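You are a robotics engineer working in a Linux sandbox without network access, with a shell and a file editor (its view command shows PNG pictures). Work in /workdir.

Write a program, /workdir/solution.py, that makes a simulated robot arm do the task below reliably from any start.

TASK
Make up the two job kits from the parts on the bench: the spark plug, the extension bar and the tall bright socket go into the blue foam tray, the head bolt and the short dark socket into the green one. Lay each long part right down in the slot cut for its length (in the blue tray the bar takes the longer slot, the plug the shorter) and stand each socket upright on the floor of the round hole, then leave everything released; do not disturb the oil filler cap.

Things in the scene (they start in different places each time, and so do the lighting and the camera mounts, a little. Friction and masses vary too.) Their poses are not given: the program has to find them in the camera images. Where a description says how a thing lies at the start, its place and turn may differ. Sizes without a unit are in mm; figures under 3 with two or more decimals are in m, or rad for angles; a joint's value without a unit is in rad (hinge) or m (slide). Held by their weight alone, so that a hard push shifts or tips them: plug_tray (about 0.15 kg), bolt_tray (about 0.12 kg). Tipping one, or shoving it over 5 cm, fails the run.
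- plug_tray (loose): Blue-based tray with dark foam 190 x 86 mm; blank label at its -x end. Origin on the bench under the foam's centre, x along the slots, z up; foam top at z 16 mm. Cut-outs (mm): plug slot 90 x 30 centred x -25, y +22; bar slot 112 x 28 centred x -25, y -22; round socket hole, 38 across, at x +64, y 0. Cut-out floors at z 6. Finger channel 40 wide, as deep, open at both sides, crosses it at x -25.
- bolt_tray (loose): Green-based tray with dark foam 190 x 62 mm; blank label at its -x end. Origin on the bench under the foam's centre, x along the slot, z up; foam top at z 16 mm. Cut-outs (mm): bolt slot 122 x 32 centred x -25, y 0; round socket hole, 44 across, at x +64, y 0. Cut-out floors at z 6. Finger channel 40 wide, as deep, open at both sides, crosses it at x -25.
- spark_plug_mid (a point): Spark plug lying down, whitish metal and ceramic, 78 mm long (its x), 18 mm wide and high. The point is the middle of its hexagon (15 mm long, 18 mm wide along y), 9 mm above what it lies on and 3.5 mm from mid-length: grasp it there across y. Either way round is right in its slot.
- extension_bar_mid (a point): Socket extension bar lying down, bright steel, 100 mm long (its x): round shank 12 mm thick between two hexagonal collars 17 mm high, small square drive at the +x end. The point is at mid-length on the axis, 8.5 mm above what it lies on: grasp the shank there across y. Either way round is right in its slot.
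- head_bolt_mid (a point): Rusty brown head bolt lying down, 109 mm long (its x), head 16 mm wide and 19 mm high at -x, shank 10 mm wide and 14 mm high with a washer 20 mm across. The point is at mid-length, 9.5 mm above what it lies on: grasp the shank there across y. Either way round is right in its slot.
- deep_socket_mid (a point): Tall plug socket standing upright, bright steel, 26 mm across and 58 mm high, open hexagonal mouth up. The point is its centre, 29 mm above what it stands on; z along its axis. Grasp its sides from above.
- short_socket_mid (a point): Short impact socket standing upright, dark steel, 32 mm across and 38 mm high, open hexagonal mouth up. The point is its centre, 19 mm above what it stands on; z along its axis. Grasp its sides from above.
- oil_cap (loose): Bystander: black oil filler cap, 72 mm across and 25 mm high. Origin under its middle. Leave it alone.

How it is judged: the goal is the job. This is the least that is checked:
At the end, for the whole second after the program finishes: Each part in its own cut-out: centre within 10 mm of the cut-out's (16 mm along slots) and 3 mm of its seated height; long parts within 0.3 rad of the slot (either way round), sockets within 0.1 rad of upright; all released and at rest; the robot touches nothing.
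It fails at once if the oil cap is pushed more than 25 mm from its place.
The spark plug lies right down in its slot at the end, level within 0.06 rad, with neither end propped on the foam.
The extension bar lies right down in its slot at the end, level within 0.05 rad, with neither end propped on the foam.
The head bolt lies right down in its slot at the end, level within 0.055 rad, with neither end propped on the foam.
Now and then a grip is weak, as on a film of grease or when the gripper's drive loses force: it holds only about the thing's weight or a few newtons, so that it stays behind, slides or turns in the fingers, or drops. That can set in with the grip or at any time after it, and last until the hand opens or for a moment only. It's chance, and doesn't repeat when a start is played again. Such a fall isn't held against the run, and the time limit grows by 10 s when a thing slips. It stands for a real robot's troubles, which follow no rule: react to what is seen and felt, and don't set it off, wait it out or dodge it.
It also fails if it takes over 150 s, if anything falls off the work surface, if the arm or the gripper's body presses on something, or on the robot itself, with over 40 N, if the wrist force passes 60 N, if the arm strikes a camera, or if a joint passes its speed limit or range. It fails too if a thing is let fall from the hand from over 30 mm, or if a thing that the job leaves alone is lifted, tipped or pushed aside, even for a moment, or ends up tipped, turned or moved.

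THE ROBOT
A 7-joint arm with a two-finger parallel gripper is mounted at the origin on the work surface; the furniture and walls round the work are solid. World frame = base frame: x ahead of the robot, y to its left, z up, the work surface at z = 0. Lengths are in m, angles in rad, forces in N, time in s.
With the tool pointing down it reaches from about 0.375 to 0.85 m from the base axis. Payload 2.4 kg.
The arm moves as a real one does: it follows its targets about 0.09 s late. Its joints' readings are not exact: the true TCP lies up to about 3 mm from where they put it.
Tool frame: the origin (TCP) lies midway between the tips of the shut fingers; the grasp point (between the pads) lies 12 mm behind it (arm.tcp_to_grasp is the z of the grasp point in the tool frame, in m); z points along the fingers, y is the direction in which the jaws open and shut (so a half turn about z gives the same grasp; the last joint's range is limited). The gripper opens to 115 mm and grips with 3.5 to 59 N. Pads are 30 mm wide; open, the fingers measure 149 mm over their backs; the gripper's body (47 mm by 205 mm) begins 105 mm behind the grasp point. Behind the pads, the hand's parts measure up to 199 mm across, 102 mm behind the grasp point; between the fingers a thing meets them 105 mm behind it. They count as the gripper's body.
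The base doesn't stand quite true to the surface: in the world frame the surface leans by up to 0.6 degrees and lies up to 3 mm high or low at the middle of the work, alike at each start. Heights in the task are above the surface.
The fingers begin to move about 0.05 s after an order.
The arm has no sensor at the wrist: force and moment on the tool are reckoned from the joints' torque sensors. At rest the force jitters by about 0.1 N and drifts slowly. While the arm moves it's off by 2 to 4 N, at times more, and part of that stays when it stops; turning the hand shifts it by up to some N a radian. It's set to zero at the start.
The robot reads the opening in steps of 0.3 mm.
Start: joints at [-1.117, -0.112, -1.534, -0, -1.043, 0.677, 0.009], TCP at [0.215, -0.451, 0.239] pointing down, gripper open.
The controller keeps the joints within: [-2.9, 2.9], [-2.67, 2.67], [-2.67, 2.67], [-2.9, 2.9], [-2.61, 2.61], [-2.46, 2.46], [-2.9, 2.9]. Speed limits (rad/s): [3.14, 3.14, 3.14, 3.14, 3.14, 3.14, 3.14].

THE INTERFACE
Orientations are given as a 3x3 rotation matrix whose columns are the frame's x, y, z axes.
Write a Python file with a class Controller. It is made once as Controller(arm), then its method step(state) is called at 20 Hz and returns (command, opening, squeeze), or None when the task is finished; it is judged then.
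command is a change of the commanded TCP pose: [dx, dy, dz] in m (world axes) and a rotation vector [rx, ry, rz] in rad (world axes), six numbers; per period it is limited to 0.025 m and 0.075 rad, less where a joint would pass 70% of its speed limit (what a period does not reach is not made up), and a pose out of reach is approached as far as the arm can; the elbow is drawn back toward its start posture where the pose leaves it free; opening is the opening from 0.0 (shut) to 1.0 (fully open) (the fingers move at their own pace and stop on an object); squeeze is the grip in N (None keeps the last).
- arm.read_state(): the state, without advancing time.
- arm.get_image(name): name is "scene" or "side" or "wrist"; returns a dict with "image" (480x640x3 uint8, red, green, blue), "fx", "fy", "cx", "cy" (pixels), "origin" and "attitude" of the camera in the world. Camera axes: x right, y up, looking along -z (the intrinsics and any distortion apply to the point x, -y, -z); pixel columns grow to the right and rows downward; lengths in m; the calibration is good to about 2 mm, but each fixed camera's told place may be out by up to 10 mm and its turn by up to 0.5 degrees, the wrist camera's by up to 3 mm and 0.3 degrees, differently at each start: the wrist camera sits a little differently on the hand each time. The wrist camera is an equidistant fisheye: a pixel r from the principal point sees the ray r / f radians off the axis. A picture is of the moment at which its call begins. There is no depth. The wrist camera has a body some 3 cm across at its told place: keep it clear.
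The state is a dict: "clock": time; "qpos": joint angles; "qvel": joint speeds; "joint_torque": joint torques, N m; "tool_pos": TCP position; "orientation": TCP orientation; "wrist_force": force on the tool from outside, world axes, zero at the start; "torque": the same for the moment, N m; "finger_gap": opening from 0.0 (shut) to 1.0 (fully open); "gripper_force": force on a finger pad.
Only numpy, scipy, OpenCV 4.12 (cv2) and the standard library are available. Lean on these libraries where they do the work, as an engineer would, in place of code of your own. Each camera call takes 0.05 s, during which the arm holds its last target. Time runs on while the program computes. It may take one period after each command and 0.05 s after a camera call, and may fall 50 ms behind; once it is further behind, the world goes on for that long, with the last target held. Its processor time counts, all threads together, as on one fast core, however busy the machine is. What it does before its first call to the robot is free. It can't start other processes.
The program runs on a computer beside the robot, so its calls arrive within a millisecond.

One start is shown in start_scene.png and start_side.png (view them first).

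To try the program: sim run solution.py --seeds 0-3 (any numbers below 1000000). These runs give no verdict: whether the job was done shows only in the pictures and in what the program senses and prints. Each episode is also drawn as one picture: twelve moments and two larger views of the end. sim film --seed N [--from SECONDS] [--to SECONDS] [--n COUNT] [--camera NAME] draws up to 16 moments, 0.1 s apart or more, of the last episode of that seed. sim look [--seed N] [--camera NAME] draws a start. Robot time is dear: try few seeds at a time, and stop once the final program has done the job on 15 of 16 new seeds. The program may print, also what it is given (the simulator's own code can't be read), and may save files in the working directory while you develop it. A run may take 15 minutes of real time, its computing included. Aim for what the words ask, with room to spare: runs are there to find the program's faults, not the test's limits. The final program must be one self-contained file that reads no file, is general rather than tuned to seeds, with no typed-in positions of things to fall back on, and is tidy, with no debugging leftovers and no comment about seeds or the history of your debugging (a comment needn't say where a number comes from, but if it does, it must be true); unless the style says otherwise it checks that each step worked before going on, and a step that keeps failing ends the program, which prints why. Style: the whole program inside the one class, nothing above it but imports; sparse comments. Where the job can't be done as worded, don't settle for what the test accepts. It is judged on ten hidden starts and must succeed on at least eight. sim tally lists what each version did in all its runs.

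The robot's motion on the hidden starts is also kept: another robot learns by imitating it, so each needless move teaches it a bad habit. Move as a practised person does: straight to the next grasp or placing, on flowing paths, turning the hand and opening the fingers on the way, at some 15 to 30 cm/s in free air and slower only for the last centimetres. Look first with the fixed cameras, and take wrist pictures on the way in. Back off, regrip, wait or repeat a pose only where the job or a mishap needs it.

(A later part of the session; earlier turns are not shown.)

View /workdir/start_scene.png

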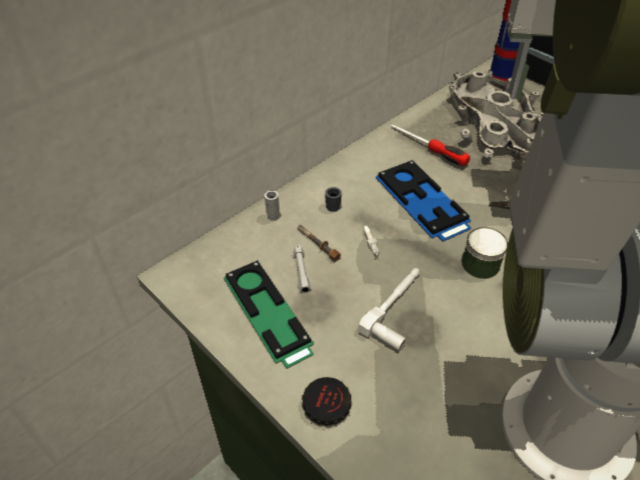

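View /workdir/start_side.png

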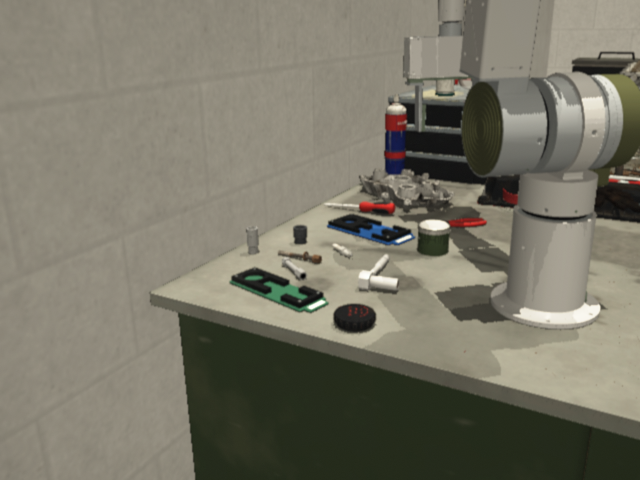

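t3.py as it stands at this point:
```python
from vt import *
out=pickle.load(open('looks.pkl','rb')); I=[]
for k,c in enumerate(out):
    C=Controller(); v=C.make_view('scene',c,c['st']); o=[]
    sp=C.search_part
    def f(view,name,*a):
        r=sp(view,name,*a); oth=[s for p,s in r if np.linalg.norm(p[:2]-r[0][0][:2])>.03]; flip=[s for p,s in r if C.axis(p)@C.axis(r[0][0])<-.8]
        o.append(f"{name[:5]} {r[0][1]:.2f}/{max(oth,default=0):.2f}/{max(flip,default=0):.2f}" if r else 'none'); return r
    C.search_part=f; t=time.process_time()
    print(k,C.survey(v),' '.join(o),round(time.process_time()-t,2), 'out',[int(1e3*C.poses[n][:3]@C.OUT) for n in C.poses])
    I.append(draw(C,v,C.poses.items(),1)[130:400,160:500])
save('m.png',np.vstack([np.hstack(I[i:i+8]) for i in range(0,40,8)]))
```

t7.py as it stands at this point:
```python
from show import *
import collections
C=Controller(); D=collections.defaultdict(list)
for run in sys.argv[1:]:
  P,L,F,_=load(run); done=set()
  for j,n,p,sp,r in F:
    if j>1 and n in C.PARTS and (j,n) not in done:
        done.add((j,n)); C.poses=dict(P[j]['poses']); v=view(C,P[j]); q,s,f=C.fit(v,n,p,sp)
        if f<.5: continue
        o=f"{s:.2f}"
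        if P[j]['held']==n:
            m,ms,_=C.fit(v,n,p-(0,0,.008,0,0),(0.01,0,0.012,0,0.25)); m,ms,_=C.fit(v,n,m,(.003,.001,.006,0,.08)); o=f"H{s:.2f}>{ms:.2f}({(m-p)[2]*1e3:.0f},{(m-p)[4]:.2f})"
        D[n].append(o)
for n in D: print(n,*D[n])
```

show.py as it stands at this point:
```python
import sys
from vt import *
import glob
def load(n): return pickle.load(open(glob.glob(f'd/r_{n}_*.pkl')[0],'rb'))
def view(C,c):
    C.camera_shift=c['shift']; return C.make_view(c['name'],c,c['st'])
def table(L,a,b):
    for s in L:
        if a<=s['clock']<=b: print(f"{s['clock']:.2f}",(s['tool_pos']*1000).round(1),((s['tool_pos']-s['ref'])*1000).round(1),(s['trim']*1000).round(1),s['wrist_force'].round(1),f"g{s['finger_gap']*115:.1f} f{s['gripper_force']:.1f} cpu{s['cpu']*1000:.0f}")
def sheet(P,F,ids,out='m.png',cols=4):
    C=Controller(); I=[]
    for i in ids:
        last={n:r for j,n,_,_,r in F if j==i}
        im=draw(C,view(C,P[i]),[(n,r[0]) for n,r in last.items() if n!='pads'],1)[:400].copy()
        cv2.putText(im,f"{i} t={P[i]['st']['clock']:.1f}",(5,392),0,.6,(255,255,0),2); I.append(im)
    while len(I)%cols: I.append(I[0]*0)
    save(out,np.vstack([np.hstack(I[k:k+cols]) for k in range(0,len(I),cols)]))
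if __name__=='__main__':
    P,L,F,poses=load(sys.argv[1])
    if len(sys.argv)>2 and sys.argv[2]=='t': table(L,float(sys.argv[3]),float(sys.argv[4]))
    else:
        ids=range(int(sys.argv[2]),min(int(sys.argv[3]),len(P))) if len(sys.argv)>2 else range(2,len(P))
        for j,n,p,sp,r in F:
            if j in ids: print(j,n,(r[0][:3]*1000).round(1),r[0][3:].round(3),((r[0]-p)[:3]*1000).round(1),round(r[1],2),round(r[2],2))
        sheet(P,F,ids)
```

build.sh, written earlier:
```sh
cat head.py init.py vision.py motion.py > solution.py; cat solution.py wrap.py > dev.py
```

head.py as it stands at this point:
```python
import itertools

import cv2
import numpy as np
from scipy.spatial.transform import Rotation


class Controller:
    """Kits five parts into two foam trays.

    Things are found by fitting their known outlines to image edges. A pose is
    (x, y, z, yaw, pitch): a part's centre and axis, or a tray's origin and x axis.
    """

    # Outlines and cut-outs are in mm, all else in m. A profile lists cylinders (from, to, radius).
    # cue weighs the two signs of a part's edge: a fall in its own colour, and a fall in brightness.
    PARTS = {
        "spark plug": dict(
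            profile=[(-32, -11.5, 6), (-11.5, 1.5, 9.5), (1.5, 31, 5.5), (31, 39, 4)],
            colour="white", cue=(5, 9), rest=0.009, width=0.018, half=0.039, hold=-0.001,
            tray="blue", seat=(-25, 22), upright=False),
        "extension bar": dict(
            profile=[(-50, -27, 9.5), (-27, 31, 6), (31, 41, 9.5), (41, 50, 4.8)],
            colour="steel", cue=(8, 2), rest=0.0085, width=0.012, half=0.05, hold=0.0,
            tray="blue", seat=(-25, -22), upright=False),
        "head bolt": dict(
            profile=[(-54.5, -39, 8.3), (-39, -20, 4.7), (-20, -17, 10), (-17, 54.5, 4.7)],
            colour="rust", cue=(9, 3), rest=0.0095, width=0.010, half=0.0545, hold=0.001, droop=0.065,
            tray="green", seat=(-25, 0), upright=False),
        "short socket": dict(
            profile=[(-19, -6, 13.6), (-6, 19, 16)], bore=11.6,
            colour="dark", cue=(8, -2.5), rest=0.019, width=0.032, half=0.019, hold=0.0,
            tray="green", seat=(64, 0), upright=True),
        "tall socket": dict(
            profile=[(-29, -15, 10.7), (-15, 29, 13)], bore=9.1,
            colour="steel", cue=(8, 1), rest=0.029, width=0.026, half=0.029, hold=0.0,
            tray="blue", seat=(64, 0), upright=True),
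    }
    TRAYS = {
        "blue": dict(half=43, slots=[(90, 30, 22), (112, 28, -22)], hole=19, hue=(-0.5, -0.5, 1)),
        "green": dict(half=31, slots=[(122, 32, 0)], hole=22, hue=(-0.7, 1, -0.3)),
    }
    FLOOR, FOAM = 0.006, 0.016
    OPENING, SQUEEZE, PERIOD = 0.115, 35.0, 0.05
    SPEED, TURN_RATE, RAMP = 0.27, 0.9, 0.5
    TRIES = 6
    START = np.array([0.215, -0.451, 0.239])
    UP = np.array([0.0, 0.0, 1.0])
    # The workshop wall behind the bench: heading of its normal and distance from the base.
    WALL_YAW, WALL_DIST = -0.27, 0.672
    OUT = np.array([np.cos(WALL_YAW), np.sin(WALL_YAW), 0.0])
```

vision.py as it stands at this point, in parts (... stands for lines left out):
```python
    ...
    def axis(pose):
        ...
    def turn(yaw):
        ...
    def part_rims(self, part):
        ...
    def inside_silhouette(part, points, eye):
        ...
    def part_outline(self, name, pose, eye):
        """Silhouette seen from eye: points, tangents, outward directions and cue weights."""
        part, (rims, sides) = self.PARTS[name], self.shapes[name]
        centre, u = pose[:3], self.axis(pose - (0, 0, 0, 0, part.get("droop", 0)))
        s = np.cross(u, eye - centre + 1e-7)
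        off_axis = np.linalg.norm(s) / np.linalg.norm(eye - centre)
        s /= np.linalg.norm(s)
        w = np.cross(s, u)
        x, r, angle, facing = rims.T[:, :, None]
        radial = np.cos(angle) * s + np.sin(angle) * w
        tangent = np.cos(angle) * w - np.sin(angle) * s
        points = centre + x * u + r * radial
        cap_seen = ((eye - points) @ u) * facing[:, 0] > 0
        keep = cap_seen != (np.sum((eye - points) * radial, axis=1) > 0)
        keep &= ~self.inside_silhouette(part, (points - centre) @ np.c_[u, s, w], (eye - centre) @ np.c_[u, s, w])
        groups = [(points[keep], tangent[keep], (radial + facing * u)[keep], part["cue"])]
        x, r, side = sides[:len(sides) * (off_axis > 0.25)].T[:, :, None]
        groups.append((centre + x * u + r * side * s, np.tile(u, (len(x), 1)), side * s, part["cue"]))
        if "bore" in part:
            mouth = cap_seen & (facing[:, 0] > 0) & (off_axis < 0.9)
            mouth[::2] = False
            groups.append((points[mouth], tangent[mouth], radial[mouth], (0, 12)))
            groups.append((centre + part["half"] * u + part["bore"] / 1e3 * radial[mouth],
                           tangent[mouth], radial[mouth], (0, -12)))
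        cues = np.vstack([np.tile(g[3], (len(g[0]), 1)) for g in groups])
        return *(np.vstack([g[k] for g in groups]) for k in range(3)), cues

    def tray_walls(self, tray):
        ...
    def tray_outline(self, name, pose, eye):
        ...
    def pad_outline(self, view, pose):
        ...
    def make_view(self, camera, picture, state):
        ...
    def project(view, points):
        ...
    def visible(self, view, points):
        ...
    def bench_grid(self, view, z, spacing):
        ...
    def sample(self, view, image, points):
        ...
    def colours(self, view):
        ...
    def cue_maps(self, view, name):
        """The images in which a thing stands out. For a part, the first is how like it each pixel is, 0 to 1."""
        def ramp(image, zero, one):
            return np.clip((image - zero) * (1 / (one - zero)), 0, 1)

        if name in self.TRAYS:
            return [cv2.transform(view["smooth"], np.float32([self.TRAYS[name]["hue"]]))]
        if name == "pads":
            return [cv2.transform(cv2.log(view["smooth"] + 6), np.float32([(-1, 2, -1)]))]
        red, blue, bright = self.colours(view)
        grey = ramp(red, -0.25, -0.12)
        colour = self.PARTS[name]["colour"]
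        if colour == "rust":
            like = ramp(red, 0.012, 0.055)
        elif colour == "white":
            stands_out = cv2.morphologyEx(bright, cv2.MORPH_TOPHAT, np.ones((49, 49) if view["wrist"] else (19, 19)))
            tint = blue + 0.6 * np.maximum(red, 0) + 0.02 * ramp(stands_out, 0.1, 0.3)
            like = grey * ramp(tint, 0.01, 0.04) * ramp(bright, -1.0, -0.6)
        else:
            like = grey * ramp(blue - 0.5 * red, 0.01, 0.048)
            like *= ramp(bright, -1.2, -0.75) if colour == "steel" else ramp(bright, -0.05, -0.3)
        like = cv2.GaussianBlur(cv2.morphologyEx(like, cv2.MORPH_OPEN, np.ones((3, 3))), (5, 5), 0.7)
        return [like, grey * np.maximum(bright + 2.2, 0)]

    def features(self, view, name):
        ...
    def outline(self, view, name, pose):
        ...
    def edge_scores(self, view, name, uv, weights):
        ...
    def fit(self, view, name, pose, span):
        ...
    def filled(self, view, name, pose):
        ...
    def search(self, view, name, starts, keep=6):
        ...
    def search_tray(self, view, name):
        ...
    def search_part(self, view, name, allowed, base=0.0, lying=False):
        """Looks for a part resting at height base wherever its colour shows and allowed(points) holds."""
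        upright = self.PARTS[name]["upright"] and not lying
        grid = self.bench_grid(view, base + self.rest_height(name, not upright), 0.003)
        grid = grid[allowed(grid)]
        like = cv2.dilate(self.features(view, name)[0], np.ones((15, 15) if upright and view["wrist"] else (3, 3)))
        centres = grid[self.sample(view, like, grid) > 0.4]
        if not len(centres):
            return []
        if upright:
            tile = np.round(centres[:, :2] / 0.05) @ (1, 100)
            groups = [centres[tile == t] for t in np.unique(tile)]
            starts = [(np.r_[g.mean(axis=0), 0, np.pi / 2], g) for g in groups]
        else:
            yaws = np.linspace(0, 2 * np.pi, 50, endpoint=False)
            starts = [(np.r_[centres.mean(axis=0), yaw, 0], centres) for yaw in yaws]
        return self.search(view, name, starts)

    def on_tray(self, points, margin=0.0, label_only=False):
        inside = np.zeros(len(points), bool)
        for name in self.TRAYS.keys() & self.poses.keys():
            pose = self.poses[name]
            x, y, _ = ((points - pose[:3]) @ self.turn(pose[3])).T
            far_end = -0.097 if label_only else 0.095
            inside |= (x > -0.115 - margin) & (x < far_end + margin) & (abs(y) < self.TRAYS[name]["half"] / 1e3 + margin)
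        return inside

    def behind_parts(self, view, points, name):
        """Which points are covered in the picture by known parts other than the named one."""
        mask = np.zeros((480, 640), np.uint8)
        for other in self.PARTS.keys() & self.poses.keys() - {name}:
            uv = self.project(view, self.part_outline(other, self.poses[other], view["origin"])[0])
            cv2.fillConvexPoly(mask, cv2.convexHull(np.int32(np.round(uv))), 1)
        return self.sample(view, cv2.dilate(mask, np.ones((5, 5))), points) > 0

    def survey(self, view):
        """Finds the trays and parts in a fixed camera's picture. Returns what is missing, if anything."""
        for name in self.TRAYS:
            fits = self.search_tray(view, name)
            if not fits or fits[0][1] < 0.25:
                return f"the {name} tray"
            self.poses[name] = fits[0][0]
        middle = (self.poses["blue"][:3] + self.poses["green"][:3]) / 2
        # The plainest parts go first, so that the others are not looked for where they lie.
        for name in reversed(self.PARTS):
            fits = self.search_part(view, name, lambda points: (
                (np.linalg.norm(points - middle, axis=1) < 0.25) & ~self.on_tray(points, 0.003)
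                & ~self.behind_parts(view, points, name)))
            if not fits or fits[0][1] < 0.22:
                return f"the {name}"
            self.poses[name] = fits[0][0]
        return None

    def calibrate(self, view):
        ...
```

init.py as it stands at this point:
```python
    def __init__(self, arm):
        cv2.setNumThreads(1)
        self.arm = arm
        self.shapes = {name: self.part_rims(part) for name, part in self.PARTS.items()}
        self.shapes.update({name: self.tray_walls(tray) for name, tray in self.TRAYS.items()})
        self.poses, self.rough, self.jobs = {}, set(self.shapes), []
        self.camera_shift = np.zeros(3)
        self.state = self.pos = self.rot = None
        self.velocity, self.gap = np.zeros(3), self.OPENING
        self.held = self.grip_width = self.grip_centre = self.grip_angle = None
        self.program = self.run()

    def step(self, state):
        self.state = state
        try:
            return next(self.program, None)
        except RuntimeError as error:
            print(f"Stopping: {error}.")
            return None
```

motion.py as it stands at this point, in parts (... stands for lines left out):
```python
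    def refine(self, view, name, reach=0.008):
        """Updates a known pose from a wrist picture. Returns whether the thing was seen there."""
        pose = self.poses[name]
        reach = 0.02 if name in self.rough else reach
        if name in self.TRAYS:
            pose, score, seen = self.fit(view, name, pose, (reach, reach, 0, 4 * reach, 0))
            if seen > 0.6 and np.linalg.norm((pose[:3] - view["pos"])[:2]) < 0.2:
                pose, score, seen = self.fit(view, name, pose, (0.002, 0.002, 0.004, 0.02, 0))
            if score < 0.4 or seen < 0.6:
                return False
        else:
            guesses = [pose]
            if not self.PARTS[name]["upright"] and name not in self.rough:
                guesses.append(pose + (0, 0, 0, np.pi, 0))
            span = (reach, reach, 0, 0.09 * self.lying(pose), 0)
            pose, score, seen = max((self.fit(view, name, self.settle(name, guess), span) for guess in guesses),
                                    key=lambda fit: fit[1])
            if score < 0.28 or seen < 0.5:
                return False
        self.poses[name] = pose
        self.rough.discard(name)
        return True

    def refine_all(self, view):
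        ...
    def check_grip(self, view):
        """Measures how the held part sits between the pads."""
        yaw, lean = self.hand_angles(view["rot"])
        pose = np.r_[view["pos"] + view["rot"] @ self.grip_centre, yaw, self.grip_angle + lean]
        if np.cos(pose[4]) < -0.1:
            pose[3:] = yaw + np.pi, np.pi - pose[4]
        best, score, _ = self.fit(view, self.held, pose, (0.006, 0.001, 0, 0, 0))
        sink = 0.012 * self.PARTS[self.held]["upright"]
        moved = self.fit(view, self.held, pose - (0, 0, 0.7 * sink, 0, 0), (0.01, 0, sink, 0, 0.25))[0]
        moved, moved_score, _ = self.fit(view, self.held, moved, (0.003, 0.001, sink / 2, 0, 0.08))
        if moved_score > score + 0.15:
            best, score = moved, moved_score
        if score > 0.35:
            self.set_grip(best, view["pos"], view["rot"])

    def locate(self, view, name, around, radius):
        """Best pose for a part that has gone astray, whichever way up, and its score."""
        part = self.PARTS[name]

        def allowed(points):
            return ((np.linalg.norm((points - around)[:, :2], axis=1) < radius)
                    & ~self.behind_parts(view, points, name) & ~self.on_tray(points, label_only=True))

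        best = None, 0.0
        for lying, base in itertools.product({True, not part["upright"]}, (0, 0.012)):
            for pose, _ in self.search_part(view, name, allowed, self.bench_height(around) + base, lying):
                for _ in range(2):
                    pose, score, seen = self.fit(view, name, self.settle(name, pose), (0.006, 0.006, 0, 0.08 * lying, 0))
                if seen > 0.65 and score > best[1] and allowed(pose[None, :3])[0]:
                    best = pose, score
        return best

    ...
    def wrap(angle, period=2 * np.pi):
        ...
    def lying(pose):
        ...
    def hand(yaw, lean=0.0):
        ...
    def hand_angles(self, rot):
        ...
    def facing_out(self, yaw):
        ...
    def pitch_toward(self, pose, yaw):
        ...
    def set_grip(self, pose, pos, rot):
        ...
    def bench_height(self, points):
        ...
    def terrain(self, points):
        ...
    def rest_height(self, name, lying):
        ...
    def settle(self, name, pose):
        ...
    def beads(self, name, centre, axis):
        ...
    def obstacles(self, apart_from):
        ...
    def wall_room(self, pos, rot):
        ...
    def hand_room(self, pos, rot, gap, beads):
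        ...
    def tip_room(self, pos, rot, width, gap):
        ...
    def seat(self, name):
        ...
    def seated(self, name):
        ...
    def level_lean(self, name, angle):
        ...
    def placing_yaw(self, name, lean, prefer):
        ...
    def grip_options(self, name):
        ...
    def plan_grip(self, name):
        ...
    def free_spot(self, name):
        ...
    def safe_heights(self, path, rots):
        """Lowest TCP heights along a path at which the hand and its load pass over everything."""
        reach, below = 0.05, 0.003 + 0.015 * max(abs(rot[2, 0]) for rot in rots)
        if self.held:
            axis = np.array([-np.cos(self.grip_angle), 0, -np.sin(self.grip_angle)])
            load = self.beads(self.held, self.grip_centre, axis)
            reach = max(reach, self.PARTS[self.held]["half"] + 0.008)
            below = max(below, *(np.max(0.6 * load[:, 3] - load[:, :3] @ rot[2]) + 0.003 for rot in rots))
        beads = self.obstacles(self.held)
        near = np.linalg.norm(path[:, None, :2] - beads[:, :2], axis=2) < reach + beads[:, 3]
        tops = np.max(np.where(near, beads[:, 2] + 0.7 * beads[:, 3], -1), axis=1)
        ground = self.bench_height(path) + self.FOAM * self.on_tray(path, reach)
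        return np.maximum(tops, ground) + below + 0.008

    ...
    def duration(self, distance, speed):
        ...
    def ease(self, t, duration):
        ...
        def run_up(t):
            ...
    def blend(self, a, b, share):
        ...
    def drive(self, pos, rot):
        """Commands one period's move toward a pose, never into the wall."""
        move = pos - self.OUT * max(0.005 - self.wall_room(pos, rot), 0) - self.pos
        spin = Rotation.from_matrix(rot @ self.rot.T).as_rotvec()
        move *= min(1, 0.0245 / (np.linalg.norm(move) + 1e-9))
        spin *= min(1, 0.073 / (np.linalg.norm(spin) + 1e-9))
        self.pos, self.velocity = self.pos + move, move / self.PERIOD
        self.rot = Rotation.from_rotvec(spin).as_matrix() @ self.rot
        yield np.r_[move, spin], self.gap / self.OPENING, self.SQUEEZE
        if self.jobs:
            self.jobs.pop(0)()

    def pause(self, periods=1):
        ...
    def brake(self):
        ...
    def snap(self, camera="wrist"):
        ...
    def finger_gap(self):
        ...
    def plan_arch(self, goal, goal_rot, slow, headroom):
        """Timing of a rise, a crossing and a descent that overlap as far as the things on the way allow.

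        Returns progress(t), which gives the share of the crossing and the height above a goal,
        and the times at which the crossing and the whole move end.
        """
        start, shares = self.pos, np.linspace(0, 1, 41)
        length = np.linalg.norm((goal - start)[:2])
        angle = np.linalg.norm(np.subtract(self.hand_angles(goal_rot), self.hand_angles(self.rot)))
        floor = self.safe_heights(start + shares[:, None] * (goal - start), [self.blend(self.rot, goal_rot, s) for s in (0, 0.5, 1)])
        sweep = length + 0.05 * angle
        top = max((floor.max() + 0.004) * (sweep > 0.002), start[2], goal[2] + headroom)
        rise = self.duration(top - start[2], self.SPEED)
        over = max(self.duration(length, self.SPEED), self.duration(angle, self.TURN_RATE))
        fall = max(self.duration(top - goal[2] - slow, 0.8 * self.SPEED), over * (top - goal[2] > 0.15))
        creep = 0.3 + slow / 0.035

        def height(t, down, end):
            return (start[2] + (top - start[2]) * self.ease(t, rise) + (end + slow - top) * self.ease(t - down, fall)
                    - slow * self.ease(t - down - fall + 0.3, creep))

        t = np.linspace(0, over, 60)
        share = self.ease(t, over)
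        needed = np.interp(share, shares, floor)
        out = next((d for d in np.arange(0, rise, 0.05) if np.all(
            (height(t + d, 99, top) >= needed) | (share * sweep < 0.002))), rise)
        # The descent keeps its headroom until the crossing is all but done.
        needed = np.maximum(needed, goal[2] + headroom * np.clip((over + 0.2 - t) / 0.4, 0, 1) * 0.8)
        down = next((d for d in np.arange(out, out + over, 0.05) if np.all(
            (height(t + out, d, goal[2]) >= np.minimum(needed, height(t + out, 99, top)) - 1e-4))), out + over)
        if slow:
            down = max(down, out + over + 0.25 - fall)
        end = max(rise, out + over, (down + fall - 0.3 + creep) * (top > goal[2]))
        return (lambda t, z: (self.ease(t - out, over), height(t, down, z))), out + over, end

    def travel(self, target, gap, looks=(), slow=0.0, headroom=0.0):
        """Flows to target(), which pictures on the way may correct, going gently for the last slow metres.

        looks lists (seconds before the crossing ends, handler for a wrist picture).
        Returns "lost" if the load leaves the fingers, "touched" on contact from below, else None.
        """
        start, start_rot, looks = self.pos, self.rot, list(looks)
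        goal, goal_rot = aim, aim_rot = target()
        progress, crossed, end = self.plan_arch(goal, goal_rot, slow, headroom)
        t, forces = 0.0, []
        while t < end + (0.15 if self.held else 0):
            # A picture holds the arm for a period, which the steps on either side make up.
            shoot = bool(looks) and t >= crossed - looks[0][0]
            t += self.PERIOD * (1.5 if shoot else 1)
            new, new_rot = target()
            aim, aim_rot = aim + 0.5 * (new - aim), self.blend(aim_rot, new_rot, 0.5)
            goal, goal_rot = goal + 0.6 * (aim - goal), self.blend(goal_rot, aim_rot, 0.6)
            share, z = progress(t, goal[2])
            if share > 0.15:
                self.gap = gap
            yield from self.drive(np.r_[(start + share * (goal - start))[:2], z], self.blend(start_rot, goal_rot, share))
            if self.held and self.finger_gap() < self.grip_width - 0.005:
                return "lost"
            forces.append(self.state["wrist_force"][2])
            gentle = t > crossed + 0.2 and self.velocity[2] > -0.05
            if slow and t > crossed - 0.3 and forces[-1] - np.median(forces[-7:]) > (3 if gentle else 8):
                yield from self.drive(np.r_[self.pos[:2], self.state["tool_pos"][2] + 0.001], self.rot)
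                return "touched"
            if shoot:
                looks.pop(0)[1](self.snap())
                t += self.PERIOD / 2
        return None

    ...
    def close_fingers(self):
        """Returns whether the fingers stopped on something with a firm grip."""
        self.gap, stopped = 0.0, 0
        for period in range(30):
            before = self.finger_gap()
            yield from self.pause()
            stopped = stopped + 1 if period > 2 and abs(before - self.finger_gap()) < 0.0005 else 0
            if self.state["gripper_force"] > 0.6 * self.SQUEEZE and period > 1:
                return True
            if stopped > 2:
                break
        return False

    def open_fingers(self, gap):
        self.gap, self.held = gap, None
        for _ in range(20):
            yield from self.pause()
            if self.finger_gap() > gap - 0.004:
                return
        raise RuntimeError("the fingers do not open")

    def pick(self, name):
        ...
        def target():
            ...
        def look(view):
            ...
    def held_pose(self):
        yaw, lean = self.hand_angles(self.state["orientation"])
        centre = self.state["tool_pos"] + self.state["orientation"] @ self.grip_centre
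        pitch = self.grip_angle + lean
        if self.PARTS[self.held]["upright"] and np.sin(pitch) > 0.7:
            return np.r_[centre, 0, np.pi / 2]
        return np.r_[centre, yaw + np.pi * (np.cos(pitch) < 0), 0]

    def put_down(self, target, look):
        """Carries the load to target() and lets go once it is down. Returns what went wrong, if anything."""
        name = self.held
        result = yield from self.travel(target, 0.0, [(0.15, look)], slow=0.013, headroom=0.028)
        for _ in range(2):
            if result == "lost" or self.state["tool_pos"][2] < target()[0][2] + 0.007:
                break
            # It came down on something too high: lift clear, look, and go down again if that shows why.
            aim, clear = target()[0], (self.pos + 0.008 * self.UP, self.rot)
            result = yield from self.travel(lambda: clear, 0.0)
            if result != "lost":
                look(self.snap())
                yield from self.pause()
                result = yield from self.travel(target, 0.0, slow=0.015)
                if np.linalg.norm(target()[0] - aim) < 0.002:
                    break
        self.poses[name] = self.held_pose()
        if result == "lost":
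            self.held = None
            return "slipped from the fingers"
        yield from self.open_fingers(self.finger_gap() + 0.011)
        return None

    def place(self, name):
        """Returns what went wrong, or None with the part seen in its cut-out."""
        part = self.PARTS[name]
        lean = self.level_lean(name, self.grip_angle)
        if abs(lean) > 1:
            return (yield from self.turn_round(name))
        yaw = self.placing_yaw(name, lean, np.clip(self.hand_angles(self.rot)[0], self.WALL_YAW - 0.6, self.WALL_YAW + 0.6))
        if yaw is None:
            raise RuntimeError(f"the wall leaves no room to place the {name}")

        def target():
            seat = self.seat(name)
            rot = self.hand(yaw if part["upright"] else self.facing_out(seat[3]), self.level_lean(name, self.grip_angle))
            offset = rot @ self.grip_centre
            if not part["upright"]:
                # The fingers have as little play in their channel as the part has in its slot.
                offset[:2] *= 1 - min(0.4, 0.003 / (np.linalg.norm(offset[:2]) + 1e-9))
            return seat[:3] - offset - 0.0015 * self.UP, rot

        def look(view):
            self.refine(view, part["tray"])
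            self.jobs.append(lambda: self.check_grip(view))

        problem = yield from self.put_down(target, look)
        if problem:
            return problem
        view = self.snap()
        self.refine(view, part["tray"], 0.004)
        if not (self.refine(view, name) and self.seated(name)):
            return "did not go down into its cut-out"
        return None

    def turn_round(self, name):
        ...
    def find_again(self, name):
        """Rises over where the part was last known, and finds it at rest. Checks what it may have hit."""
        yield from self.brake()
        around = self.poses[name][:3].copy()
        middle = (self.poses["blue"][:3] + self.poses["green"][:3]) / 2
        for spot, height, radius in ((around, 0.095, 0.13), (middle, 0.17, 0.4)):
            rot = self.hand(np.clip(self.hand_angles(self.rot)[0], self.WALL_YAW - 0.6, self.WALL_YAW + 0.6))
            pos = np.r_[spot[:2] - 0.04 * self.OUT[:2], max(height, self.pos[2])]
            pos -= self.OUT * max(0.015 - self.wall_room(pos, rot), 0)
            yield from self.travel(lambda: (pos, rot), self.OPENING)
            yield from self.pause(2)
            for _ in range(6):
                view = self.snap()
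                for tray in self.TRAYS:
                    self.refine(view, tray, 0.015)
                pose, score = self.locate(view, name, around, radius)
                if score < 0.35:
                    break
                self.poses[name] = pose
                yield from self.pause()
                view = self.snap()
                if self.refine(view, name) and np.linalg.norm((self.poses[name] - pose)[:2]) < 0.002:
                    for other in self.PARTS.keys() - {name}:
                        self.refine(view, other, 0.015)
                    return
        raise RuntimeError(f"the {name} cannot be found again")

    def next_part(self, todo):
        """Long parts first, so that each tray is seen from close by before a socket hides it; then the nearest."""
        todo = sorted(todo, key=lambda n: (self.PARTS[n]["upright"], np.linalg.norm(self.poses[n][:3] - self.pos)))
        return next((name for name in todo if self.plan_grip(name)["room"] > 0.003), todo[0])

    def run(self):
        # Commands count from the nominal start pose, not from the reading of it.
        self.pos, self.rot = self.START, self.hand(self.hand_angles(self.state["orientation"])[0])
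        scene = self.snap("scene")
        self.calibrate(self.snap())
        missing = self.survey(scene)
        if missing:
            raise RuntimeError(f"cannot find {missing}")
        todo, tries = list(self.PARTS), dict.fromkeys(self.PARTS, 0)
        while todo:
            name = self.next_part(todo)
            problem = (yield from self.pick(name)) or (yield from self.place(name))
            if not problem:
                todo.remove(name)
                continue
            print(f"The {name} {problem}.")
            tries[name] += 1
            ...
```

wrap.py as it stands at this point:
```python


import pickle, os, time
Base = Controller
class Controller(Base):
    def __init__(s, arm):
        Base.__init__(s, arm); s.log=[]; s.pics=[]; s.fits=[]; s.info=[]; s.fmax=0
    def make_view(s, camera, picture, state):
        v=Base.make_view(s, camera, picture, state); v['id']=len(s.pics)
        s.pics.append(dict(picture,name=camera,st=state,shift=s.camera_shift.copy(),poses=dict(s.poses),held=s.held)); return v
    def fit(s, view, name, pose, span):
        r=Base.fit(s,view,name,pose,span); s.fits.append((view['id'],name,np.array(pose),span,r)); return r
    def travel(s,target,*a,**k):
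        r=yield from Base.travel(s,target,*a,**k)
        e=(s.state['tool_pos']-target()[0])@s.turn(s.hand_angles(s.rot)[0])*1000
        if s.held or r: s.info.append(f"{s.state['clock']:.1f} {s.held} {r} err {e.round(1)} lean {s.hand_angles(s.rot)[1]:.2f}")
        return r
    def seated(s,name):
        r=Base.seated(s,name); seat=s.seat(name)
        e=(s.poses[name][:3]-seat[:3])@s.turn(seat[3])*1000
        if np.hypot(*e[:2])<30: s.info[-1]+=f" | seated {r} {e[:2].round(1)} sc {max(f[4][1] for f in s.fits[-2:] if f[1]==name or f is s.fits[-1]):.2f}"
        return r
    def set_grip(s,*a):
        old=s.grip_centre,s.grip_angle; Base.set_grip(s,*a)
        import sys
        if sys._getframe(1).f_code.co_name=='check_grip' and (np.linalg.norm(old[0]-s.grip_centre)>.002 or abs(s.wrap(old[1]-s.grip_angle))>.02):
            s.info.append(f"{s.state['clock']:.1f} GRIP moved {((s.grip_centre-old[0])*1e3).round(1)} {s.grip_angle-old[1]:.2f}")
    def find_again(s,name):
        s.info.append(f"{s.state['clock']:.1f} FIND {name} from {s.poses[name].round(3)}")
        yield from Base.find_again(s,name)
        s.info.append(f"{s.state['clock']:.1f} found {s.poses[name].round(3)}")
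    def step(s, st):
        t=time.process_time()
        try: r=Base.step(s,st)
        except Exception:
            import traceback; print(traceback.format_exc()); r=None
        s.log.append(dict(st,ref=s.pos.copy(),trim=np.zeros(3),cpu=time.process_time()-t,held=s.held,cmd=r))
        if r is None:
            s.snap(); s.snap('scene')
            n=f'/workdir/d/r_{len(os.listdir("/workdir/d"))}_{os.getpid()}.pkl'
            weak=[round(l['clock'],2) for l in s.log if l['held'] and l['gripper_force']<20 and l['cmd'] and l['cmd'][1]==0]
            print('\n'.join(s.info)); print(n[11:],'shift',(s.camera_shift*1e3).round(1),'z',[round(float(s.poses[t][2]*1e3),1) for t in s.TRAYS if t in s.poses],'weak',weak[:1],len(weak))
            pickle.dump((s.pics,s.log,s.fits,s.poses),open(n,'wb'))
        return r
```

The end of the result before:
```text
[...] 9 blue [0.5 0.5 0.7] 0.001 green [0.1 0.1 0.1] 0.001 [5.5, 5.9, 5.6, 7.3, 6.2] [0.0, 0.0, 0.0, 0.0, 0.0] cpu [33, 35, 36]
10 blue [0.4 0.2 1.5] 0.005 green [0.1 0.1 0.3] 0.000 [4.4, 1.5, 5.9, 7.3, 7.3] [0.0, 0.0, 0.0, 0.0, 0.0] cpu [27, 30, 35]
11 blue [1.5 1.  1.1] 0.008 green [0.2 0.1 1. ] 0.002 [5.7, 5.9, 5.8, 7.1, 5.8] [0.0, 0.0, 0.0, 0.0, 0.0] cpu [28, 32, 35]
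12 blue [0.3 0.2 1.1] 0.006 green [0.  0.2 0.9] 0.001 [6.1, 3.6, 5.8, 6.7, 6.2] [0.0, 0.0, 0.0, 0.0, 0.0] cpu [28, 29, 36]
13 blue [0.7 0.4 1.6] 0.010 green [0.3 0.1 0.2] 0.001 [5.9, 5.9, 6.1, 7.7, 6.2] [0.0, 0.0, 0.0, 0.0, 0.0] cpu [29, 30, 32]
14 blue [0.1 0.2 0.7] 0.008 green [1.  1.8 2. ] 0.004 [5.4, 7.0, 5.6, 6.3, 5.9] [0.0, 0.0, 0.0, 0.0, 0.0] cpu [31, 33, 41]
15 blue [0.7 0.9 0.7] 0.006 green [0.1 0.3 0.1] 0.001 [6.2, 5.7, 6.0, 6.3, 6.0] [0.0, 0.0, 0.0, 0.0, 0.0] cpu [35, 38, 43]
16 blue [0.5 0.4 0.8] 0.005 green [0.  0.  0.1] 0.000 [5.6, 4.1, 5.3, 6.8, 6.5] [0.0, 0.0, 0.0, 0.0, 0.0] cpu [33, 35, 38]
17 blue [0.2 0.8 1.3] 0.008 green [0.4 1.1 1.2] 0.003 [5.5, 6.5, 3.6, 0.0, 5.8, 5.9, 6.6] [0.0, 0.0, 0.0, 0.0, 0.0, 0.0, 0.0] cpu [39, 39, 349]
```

```bash
cd /workdir; python3 - <<'E'
s=open('head.py').read()
s=s.replace('cue=(5, 9)','cues=[(5, 9), (5, 9)]').replace('cue=(8, 2)','cues=[(8, 2), (6, 5)]').replace('cue=(9, 3)','cues=[(9, 0), (6, 8)]').replace('cue=(8, -2.5)','cues=[(8, -2.5), (6, 6)]').replace('cue=(8, 1)','cues=[(8, 1), (6, 5)]')
s=s.replace("    # cue weighs the two signs of a part's edge: a fall in its own colour, and a fall in brightness.\n","    # cues weigh the signs of a part's edge (a fall in its colour, a fall in brightness) on bench and tray.\n")
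open('head.py','w').write(s)
s=open('vision.py').read()
s=s.replace('''        s = np.cross(u, eye''','''        cue = part["cues"][int(self.on_tray(centre[None])[0])]
        s = np.cross(u, eye''').replace('part["cue"]','cue')
s=s.replace("ramp(red, 0.012, 0.055)","ramp(red, 0.008, 0.045)")
a=s.index("        if not len(centres):"); b=s.index("    def on_tray")
s=s[:a]+'''        # Centres share an outline where it hardly changes among them.
        keys = self.on_tray(centres) + upright * np.round(centres[:, :2] / 0.05) @ (2, 200)
        groups = [centres[keys == key] for key in np.unique(keys)]
        turns = [(0, np.pi / 2)] if upright else [(yaw, 0) for yaw in np.linspace(0, 2 * np.pi, 50, endpoint=False)]
        middles = [group[np.argmin(np.linalg.norm(group - group.mean(axis=0), axis=1))] for group in groups]
        return self.search(view, name, [(np.r_[middle, turn], group) for middle, group in zip(middles, groups) for turn in turns])

'''+s[b:]
s=s.replace('''    def survey(''','''    def mute_foam_edges(self, view, name):
        """Dark foam passes for a dark part, so the trays' own edges are taken out of its cues."""
        keep = np.ones((480, 640), np.float32)
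        for tray, shape in self.TRAYS.items():
            pose = self.poses[tray]
            for point in np.int32(np.round(self.project(view, self.tray_outline(tray, pose, view["origin"])[0]))):
                cv2.circle(keep, point.tolist(), 4, 0, -1)
            corners = np.array([(95, 1), (-95, 1), (-95, -1), (95, -1), (95, 1)]) * (1, shape["half"]) / 1e3
            rim = np.concatenate([np.linspace(a, b, 6) for a, b in zip(corners, corners[1:])])
            for z in np.linspace(0, self.FOAM, 4):
                points = pose[:3] + np.c_[rim, np.full(len(rim), z)] @ self.turn(pose[3]).T
                cv2.polylines(keep, [np.int32(np.round(self.project(view, points)))], False, 0, 7)
        for gradient in self.features(view, name)[1]:
            gradient *= keep[..., None]

    def survey(''')
open('vision.py','w').write(s)

s=open('init.py').read()
s=s.replace("self.velocity, self.gap = np.zeros(3), self.OPENING","self.velocity, self.gap, self.squeeze = np.zeros(3), self.OPENING, self.SQUEEZE")
s=s.replace("        self.program","        self.sag = self.free_force = 0.0\n        self.program")
open('init.py','w').write(s)

s=open('motion.py').read()
s=s.replace("def refine(self, view, name, reach=0.008):","def refine(self, view, name, reach=0.008, least=0.28):").replace("if score < 0.28 or seen < 0.5:","if score < least or seen < 0.5:")
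a=s.index("        sink = 0.012"); b=s.index("        if score > 0.35:")
s=s[:a]+'''        if self.PARTS[self.held]["upright"]:
            moved = self.fit(view, self.held, pose - (0, 0, 0.01, 0, 0), (0.01, 0, 0.015, 0, 0.25))[0]
            moved, moved_score, _ = self.fit(view, self.held, moved, (0.003, 0.001, 0.006, 0, 0.08))
            slipped = np.linalg.norm((moved - best)[:3]) > 0.004 or abs(moved[4] - best[4]) > 0.1
            if slipped and moved_score > score + 0.12:
                best, score = moved, moved_score
'''+s[b:]
s=s.replace('''        best = None, 0.0
        for lying''','''        if part["colour"] == "dark":
            self.mute_foam_edges(view, name)
        best = None, 0.0
        for lying''')
s=s.replace("return np.maximum(tops, ground) + below + 0.008","return np.maximum(tops, ground) + below + self.sag + 0.008")
s=s.replace("self.gap / self.OPENING, self.SQUEEZE","self.gap / self.OPENING, self.squeeze")
# gentle lift-off
s=s.replace('''        rise = self.duration(top - start[2], self.SPEED)
''','''        lift_off = min(top - start[2], 0.005) * (np.linalg.norm(self.velocity) < 0.02)
        rise = 0.17 * (lift_off > 0) + self.duration(top - start[2] - lift_off, self.SPEED)
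''')
s=s.replace('''            return (start[2] + (top - start[2]) * self.ease(t, rise) + (end + slow - top) * self.ease(t - down, fall)
                    - slow * self.ease(t - down - fall + 0.3, creep))
''','''            delay = 0.17 * (lift_off > 0)
            up = lift_off * self.ease(t, 0.3) + (top - start[2] - lift_off) * self.ease(t - delay, rise - delay)
            return (start[2] + up + (end + slow - top) * self.ease(t - down, fall)
                    - slow * self.ease(t - down - fall + 0.3, creep))
''')
s=s.replace('''        Returns "lost" if the load leaves the fingers, "touched" on contact from below, else None.''','''        Ends early with "lost" if the load leaves the fingers, "weak" if the grip fails on the way,
        or "touched" on contact from below.''')
s=s.replace('''            forces.append(self.state["wrist_force"][2])
''','''            if self.held and not self.sag and t < crossed - 0.3 and self.state["gripper_force"] < self.SQUEEZE / 2:
                return "weak"
            forces.append(self.state["wrist_force"][2])
            self.free_force = np.median(forces[-7:])
''').replace("forces[-1] - np.median(forces[-7:])","forces[-1] - self.free_force")
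s=s.replace('''        self.gap, stopped = 0.0, 0
''','''        self.gap, self.squeeze, stopped = 0.0, self.SQUEEZE, 0
''')
s=s.replace("self.gap, self.held = gap, None\n","self.gap, self.squeeze, self.held, self.sag = gap, self.SQUEEZE, None, 0.0\n")
a=s.index("    def put_down"); b=s.index("    def place(")
s=s[:a]+'''    def press_flat(self, floor):
        """Lowers a long part that hangs askew with a light grip, so that it swings level as it lands."""
        self.squeeze = 5.0
        yield from self.pause()
        while (self.pos[2] > floor and self.state["wrist_force"][2] < self.free_force + 8
               and self.finger_gap() > self.grip_width - 0.005):
            yield from self.drive(self.pos - 0.0012 * self.UP, self.rot)
        yield from self.pause(2)

    def put_down(self, target, look):
        """Carries the load to target() and lets go once it is down. Returns what went wrong, if anything."""
        name = self.held

        def too_high():
            return result == "touched" and self.state["tool_pos"][2] > target()[0][2] + 0.007

        result = yield from self.travel(target, 0.0, [(0.15, look)], slow=0.013, headroom=0.028)
        if result == "weak":
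            # Stop, so that it can only fall straight down; if it stays, allow for its hanging lower.
            print(f"The grip on the {name} weakened.")
            yield from self.brake()
            yield from self.pause(2)
            result, self.sag = "lost", 0.015
            if self.finger_gap() > self.grip_width - 0.005:
                self.check_grip(self.snap())
                result = yield from self.travel(target, 0.0, [(0.15, look)], slow=0.022, headroom=0.04)
        if too_high() and self.PARTS[name]["upright"]:
            clear = self.pos + 0.012 * self.UP, self.rot
            result = yield from self.travel(lambda: clear, 0.0)
            if result != "lost":
                look(self.snap())
                yield from self.pause()
                result = yield from self.travel(target, 0.0, slow=0.02)
        elif too_high():
            yield from self.press_flat(target()[0][2] + 0.003)
        self.poses[name] = self.held_pose()
        if result == "lost":
            self.held, self.sag = None, 0.0
            return "slipped from the fingers"
        yield from self.open_fingers(self.grip_width + 0.011)
        return None

'''+s[b:]
s=s.replace("self.refine(view, name) and self.seated(name)","self.refine(view, name, least=0.2) and self.seated(name)")
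s=s.replace('''                for tray in self.TRAYS:
                    self.refine(view, tray, 0.015)
''','''                for tray in self.nearby(self.TRAYS):
                    self.refine(view, tray, 0.015)
''').replace('''                    for other in self.PARTS.keys() - {name}:
                        self.refine(view, other, 0.015)''','''                    for other in self.nearby(self.PARTS.keys() - {name}):
                        self.refine(view, other, 0.015, least=0.4)''')
s=s.replace('''    def find_again(''','''    def nearby(self, names):
        return [name for name in names if np.linalg.norm((self.poses[name][:3] - self.pos)[:2]) < 0.18]

    def find_again(''')
a=s.index("    def next_part"); b=s.index("    def run(")
s=s[:a]+'''    def next_part(self, todo):
        """Long parts first, so that each tray is seen from close by before a socket hides it.

        Among those, the nearest that need not be carried high and that the fingers have room for.
        """
        def cost(name):
            pose = self.poses[name]
            beads = self.obstacles(name)
            path = np.linspace(pose[:2], self.seat(name)[:2], 20)
            near = np.linalg.norm(path[:, None] - beads[:, :2], axis=2).min(axis=0) < 0.06
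            height = np.max(beads[near, 2], initial=self.FOAM) * self.PARTS[name]["upright"]
            return self.PARTS[name]["upright"], np.linalg.norm(pose[:3] - self.pos) + 6 * height

        todo = sorted(todo, key=cost)
        return next((name for name in todo if self.plan_grip(name)["room"] > 0.003), todo[0])

'''+s[b:]
open('motion.py','w').write(s)

s=open('wrap.py').read()
s=s.replace("s.fmax=0","s.inj=eval(open('/workdir/inject.txt').read()); s.k=0; s.hist={}")
s=s.replace("        s.log.append(","""        if r is not None and s.held in s.inj:
            t0=s.hist.setdefault(s.held,st['clock']); ts,mode=s.inj[s.held]
            if st['clock']-t0>ts:
                s.k+=1; r=(r[0],st['finger_gap']+.03,r[2])
                if s.k==1: s.info.append(f"{st['clock']:.1f} INJECT {s.held}")
                if s.k>=mode: s.k=0; del s.inj[s.held]
        elif s.k: s.k=0; s.inj={n:v for n,v in s.inj.items() if n not in s.hist}
        s.log.append(""",1)
s=s.replace("if np.hypot(*e[:2])<30:","if np.hypot(*e[:2])<30 and s.fits[-1][1]==name:")
open('wrap.py','w').write(s)
E
sh build.sh; python3 t3.py | awk '{print $2,$4,$6,$8,$10,$12}' | sort -k4 | head -3; python3 t7.py 15 17 11 | cut -c1-250; python3 - <<'E'
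from show import *
P,L,F,_=load(17); C=Controller(); C.poses=dict(P[14]['poses']); v=view(C,P[14])
print(C.locate(v,'short socket',C.poses['short socket'][:3],.13)); print(C.locate(view(C,P[14]),'short socket',np.array([.49,-.03,0]),.06))
E
echo "{'tall socket':(0.9,4),'head bolt':(0.9,4)}" > inject.txt; sim run dev.py --seeds 13-14
```

```text
None 0.63/0.12/0.00 0.63/0.13/0.00 0.57/0.19/0.42 0.66/0.29/0.57 0.69/0.15/0.61
None 0.55/0.13/0.00 0.55/0.22/0.00 0.57/0.25/0.41 0.62/0.27/0.56 0.59/0.25/0.53
None 0.56/0.25/0.00 0.49/0.21/0.00 0.58/0.27/0.42 0.68/0.26/0.58 0.53/0.27/0.46
tall socket 0.67 0.67 H0.75>0.77(3,-0.02) 0.75 0.65 0.66 0.59 H0.66>0.68(3,-0.02) 0.74 0.49 0.42 0.43 H0.62>0.62(-1,-0.00) 0.69
short socket 0.55 0.56 H0.57>0.64(-0,-0.07) 0.61 0.58 0.58 0.56 0.56 0.58 H0.56>0.60(0,-0.04) 0.65 0.60 0.56 0.53 H0.55>0.56(2,0.02) 0.77
head bolt 0.63 0.62 H0.35>0.38(-10,-0.14) 0.40 0.59 0.63 H0.56>0.67(-26,-0.18) H0.55>0.68(-23,-0.13) 0.68 0.76 0.73 H0.62>0.65(-7,-0.10) 0.65 0.67 0.62 0.65 H0.48>0.59(-10,-0.25) 0.55
extension bar 0.69 0.68 H0.74>0.75(4,-0.01) 0.79 0.66 0.67 H0.76>0.77(2,0.01) 0.79 0.68 0.59 H0.66>0.67(2,0.02) 0.71
spark plug 0.55 0.45 H0.73>0.81(-6,-0.00) 0.70 0.54 0.61 H0.77>0.83(-7,-0.08) 0.69 0.52 0.31 H0.48>0.55(-7,-0.07) 0.38 0.51
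(array([ 0.5668, -0.0984,  0.0193,  0.    ,  1.5708]), np.float32(0.56329274))
(array([ 0.4842, -0.0332,  0.033 ,  4.3836,  0.    ]), np.float32(0.114893034))
seed 13: ran (33.11 s, 0.61 s of it while the program computed)
  peaks (forces smoothed over 0.04 s; joint_speed as a share of its limit): {'wrist_N': 13.05, 'joint_speed': 0.27}
  printed:
    The grip on the head bolt weakened.
    The head bolt slipped from the fingers.
    The grip on the spark plug weakened.
    The grip on the tall socket weakened.
    Both kits are made up.
    3.8 INJECT head bolt
    3.9 head bolt weak err [  78.8 -240.5   30.2] lean 0.00
    4.4 FIND head bolt from [ 0.441 -0.081  0.042 -0.747  0.   ]
    5.8 found [ 0.441 -0.105  0.009  5.382  0.   ]
    9.6 head bolt touched err [0.1 0.9 0.3] lean 0.00 | seated True [-0.8  0.3] sc 0.39
    12.6 spark plug weak err [-184.3  214.4    3. ] lean 0.00
    15.2 spark plug touched err [ 0.5 -0.3  3.2] lean 0.00 | seated True [ 0.9 -0.2] sc 0.71
    19.5 extension bar touched err [ 1.2 -0.6  1.8] lean 0.00 | seated True [ 0.9 -0.8] sc 0.78
    23.4 INJECT tall socket
    23.5 tall socket weak err [ 0.7 56.1 35.5] lean 0.00
    23.9 GRIP moved [-4.  -0.  18.6] -0.06
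    25.5 tall socket touched err [ 1.7 -1.6  5.8] lean 0.06 | seated True [1.  2.4] sc 0.75
    30.7 short socket touched err [ 1.7 -0.   1.5] lean 0.20 | seated True [1.7 0.4] sc 0.71
    r_18_2605.pkl shift [0.3 2.2 1.7] z [-0.8, 1.7] weak [4.03] 12
seed 14: ran (49.8 s, 1.25 s of it while the program computed)
  peaks (forces smoothed over 0.04 s; joint_speed as a share of its limit): {'wrist_N': 11.06, 'joint_speed': 0.59}
  printed:
    The grip on the extension bar weakened.
    The grip on the head bolt weakened.
    The head bolt slipped from the fingers.
    The grip on the tall socket weakened.
    The tall socket slipped from the fingers.
    The tall socket had to be turned round.
    Both kits are made up.
    5.0 spark plug touched err [ 0.9 -0.3  0.3] lean 0.00 | seated True [ 1.4 -0.5] sc 0.71
    8.8 extension bar weak err [-24.7 216.9  31.9] lean 0.00
    11.1 extension bar touched err [ 0.9 -0.9  7.8] lean 0.00 | seated True [ 0.7 -0.8] sc 0.76
    14.9 head bolt weak err [  74.4 -128.    -4.6] lean 0.00
    15.6 INJECT head bolt
    16.0 head bolt lost err [ 46.9 -74.5  43.9] lean 0.00
    16.0 FIND head bolt from [ 0.511  0.     0.058 -0.484  0.   ]
    17.7 found [ 0.507 -0.058  0.011  5.783  0.   ]
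    21.1 head bolt touched err [0.4 1.4 2.4] lean 0.00 | seated True [-0.4  1.6] sc 0.56
    25.0 INJECT tall socket
    25.1 tall socket weak err [-13.4 198.6  56.9] lean 0.25
    25.6 FIND tall socket from [ 0.528 -0.264  0.087  0.     1.571]
    28.0 found [ 0.586 -0.249  0.012  6.039  0.   ] | seated True [ 2.1 -1. ] sc 0.88
    32.5 short socket touched err [1.2 0.2 1.5] lean 0.50 | seated True [ 1.2 -0.2] sc 0.67
    38.5 tall socket touched err [-0.5 -0.5  2.8] lean 0.35
    38.7 FIND tall socket from [ 0.479 -0.229  0.014  1.302  0.   ]
    41.0 found [ 0.477 -0.229  0.013  1.299  0.   ] | seated True [ 2.1 -1. ] sc 0.00
    47.4 tall socket touched err [ 0.7 -0.6  1.6] lean 0.82 | seated True [ 1.3 -0.1] sc 0.67
    r_19_2606.pkl shift [-0.7  1.4  1. ] z [-1.9, 1.6] weak [8.77] 33
seed 13 drawn, picture: /workdir/pics/film_20_13.png
seed 14 drawn, picture: /workdir/pics/film_20_14.png
2 run
```

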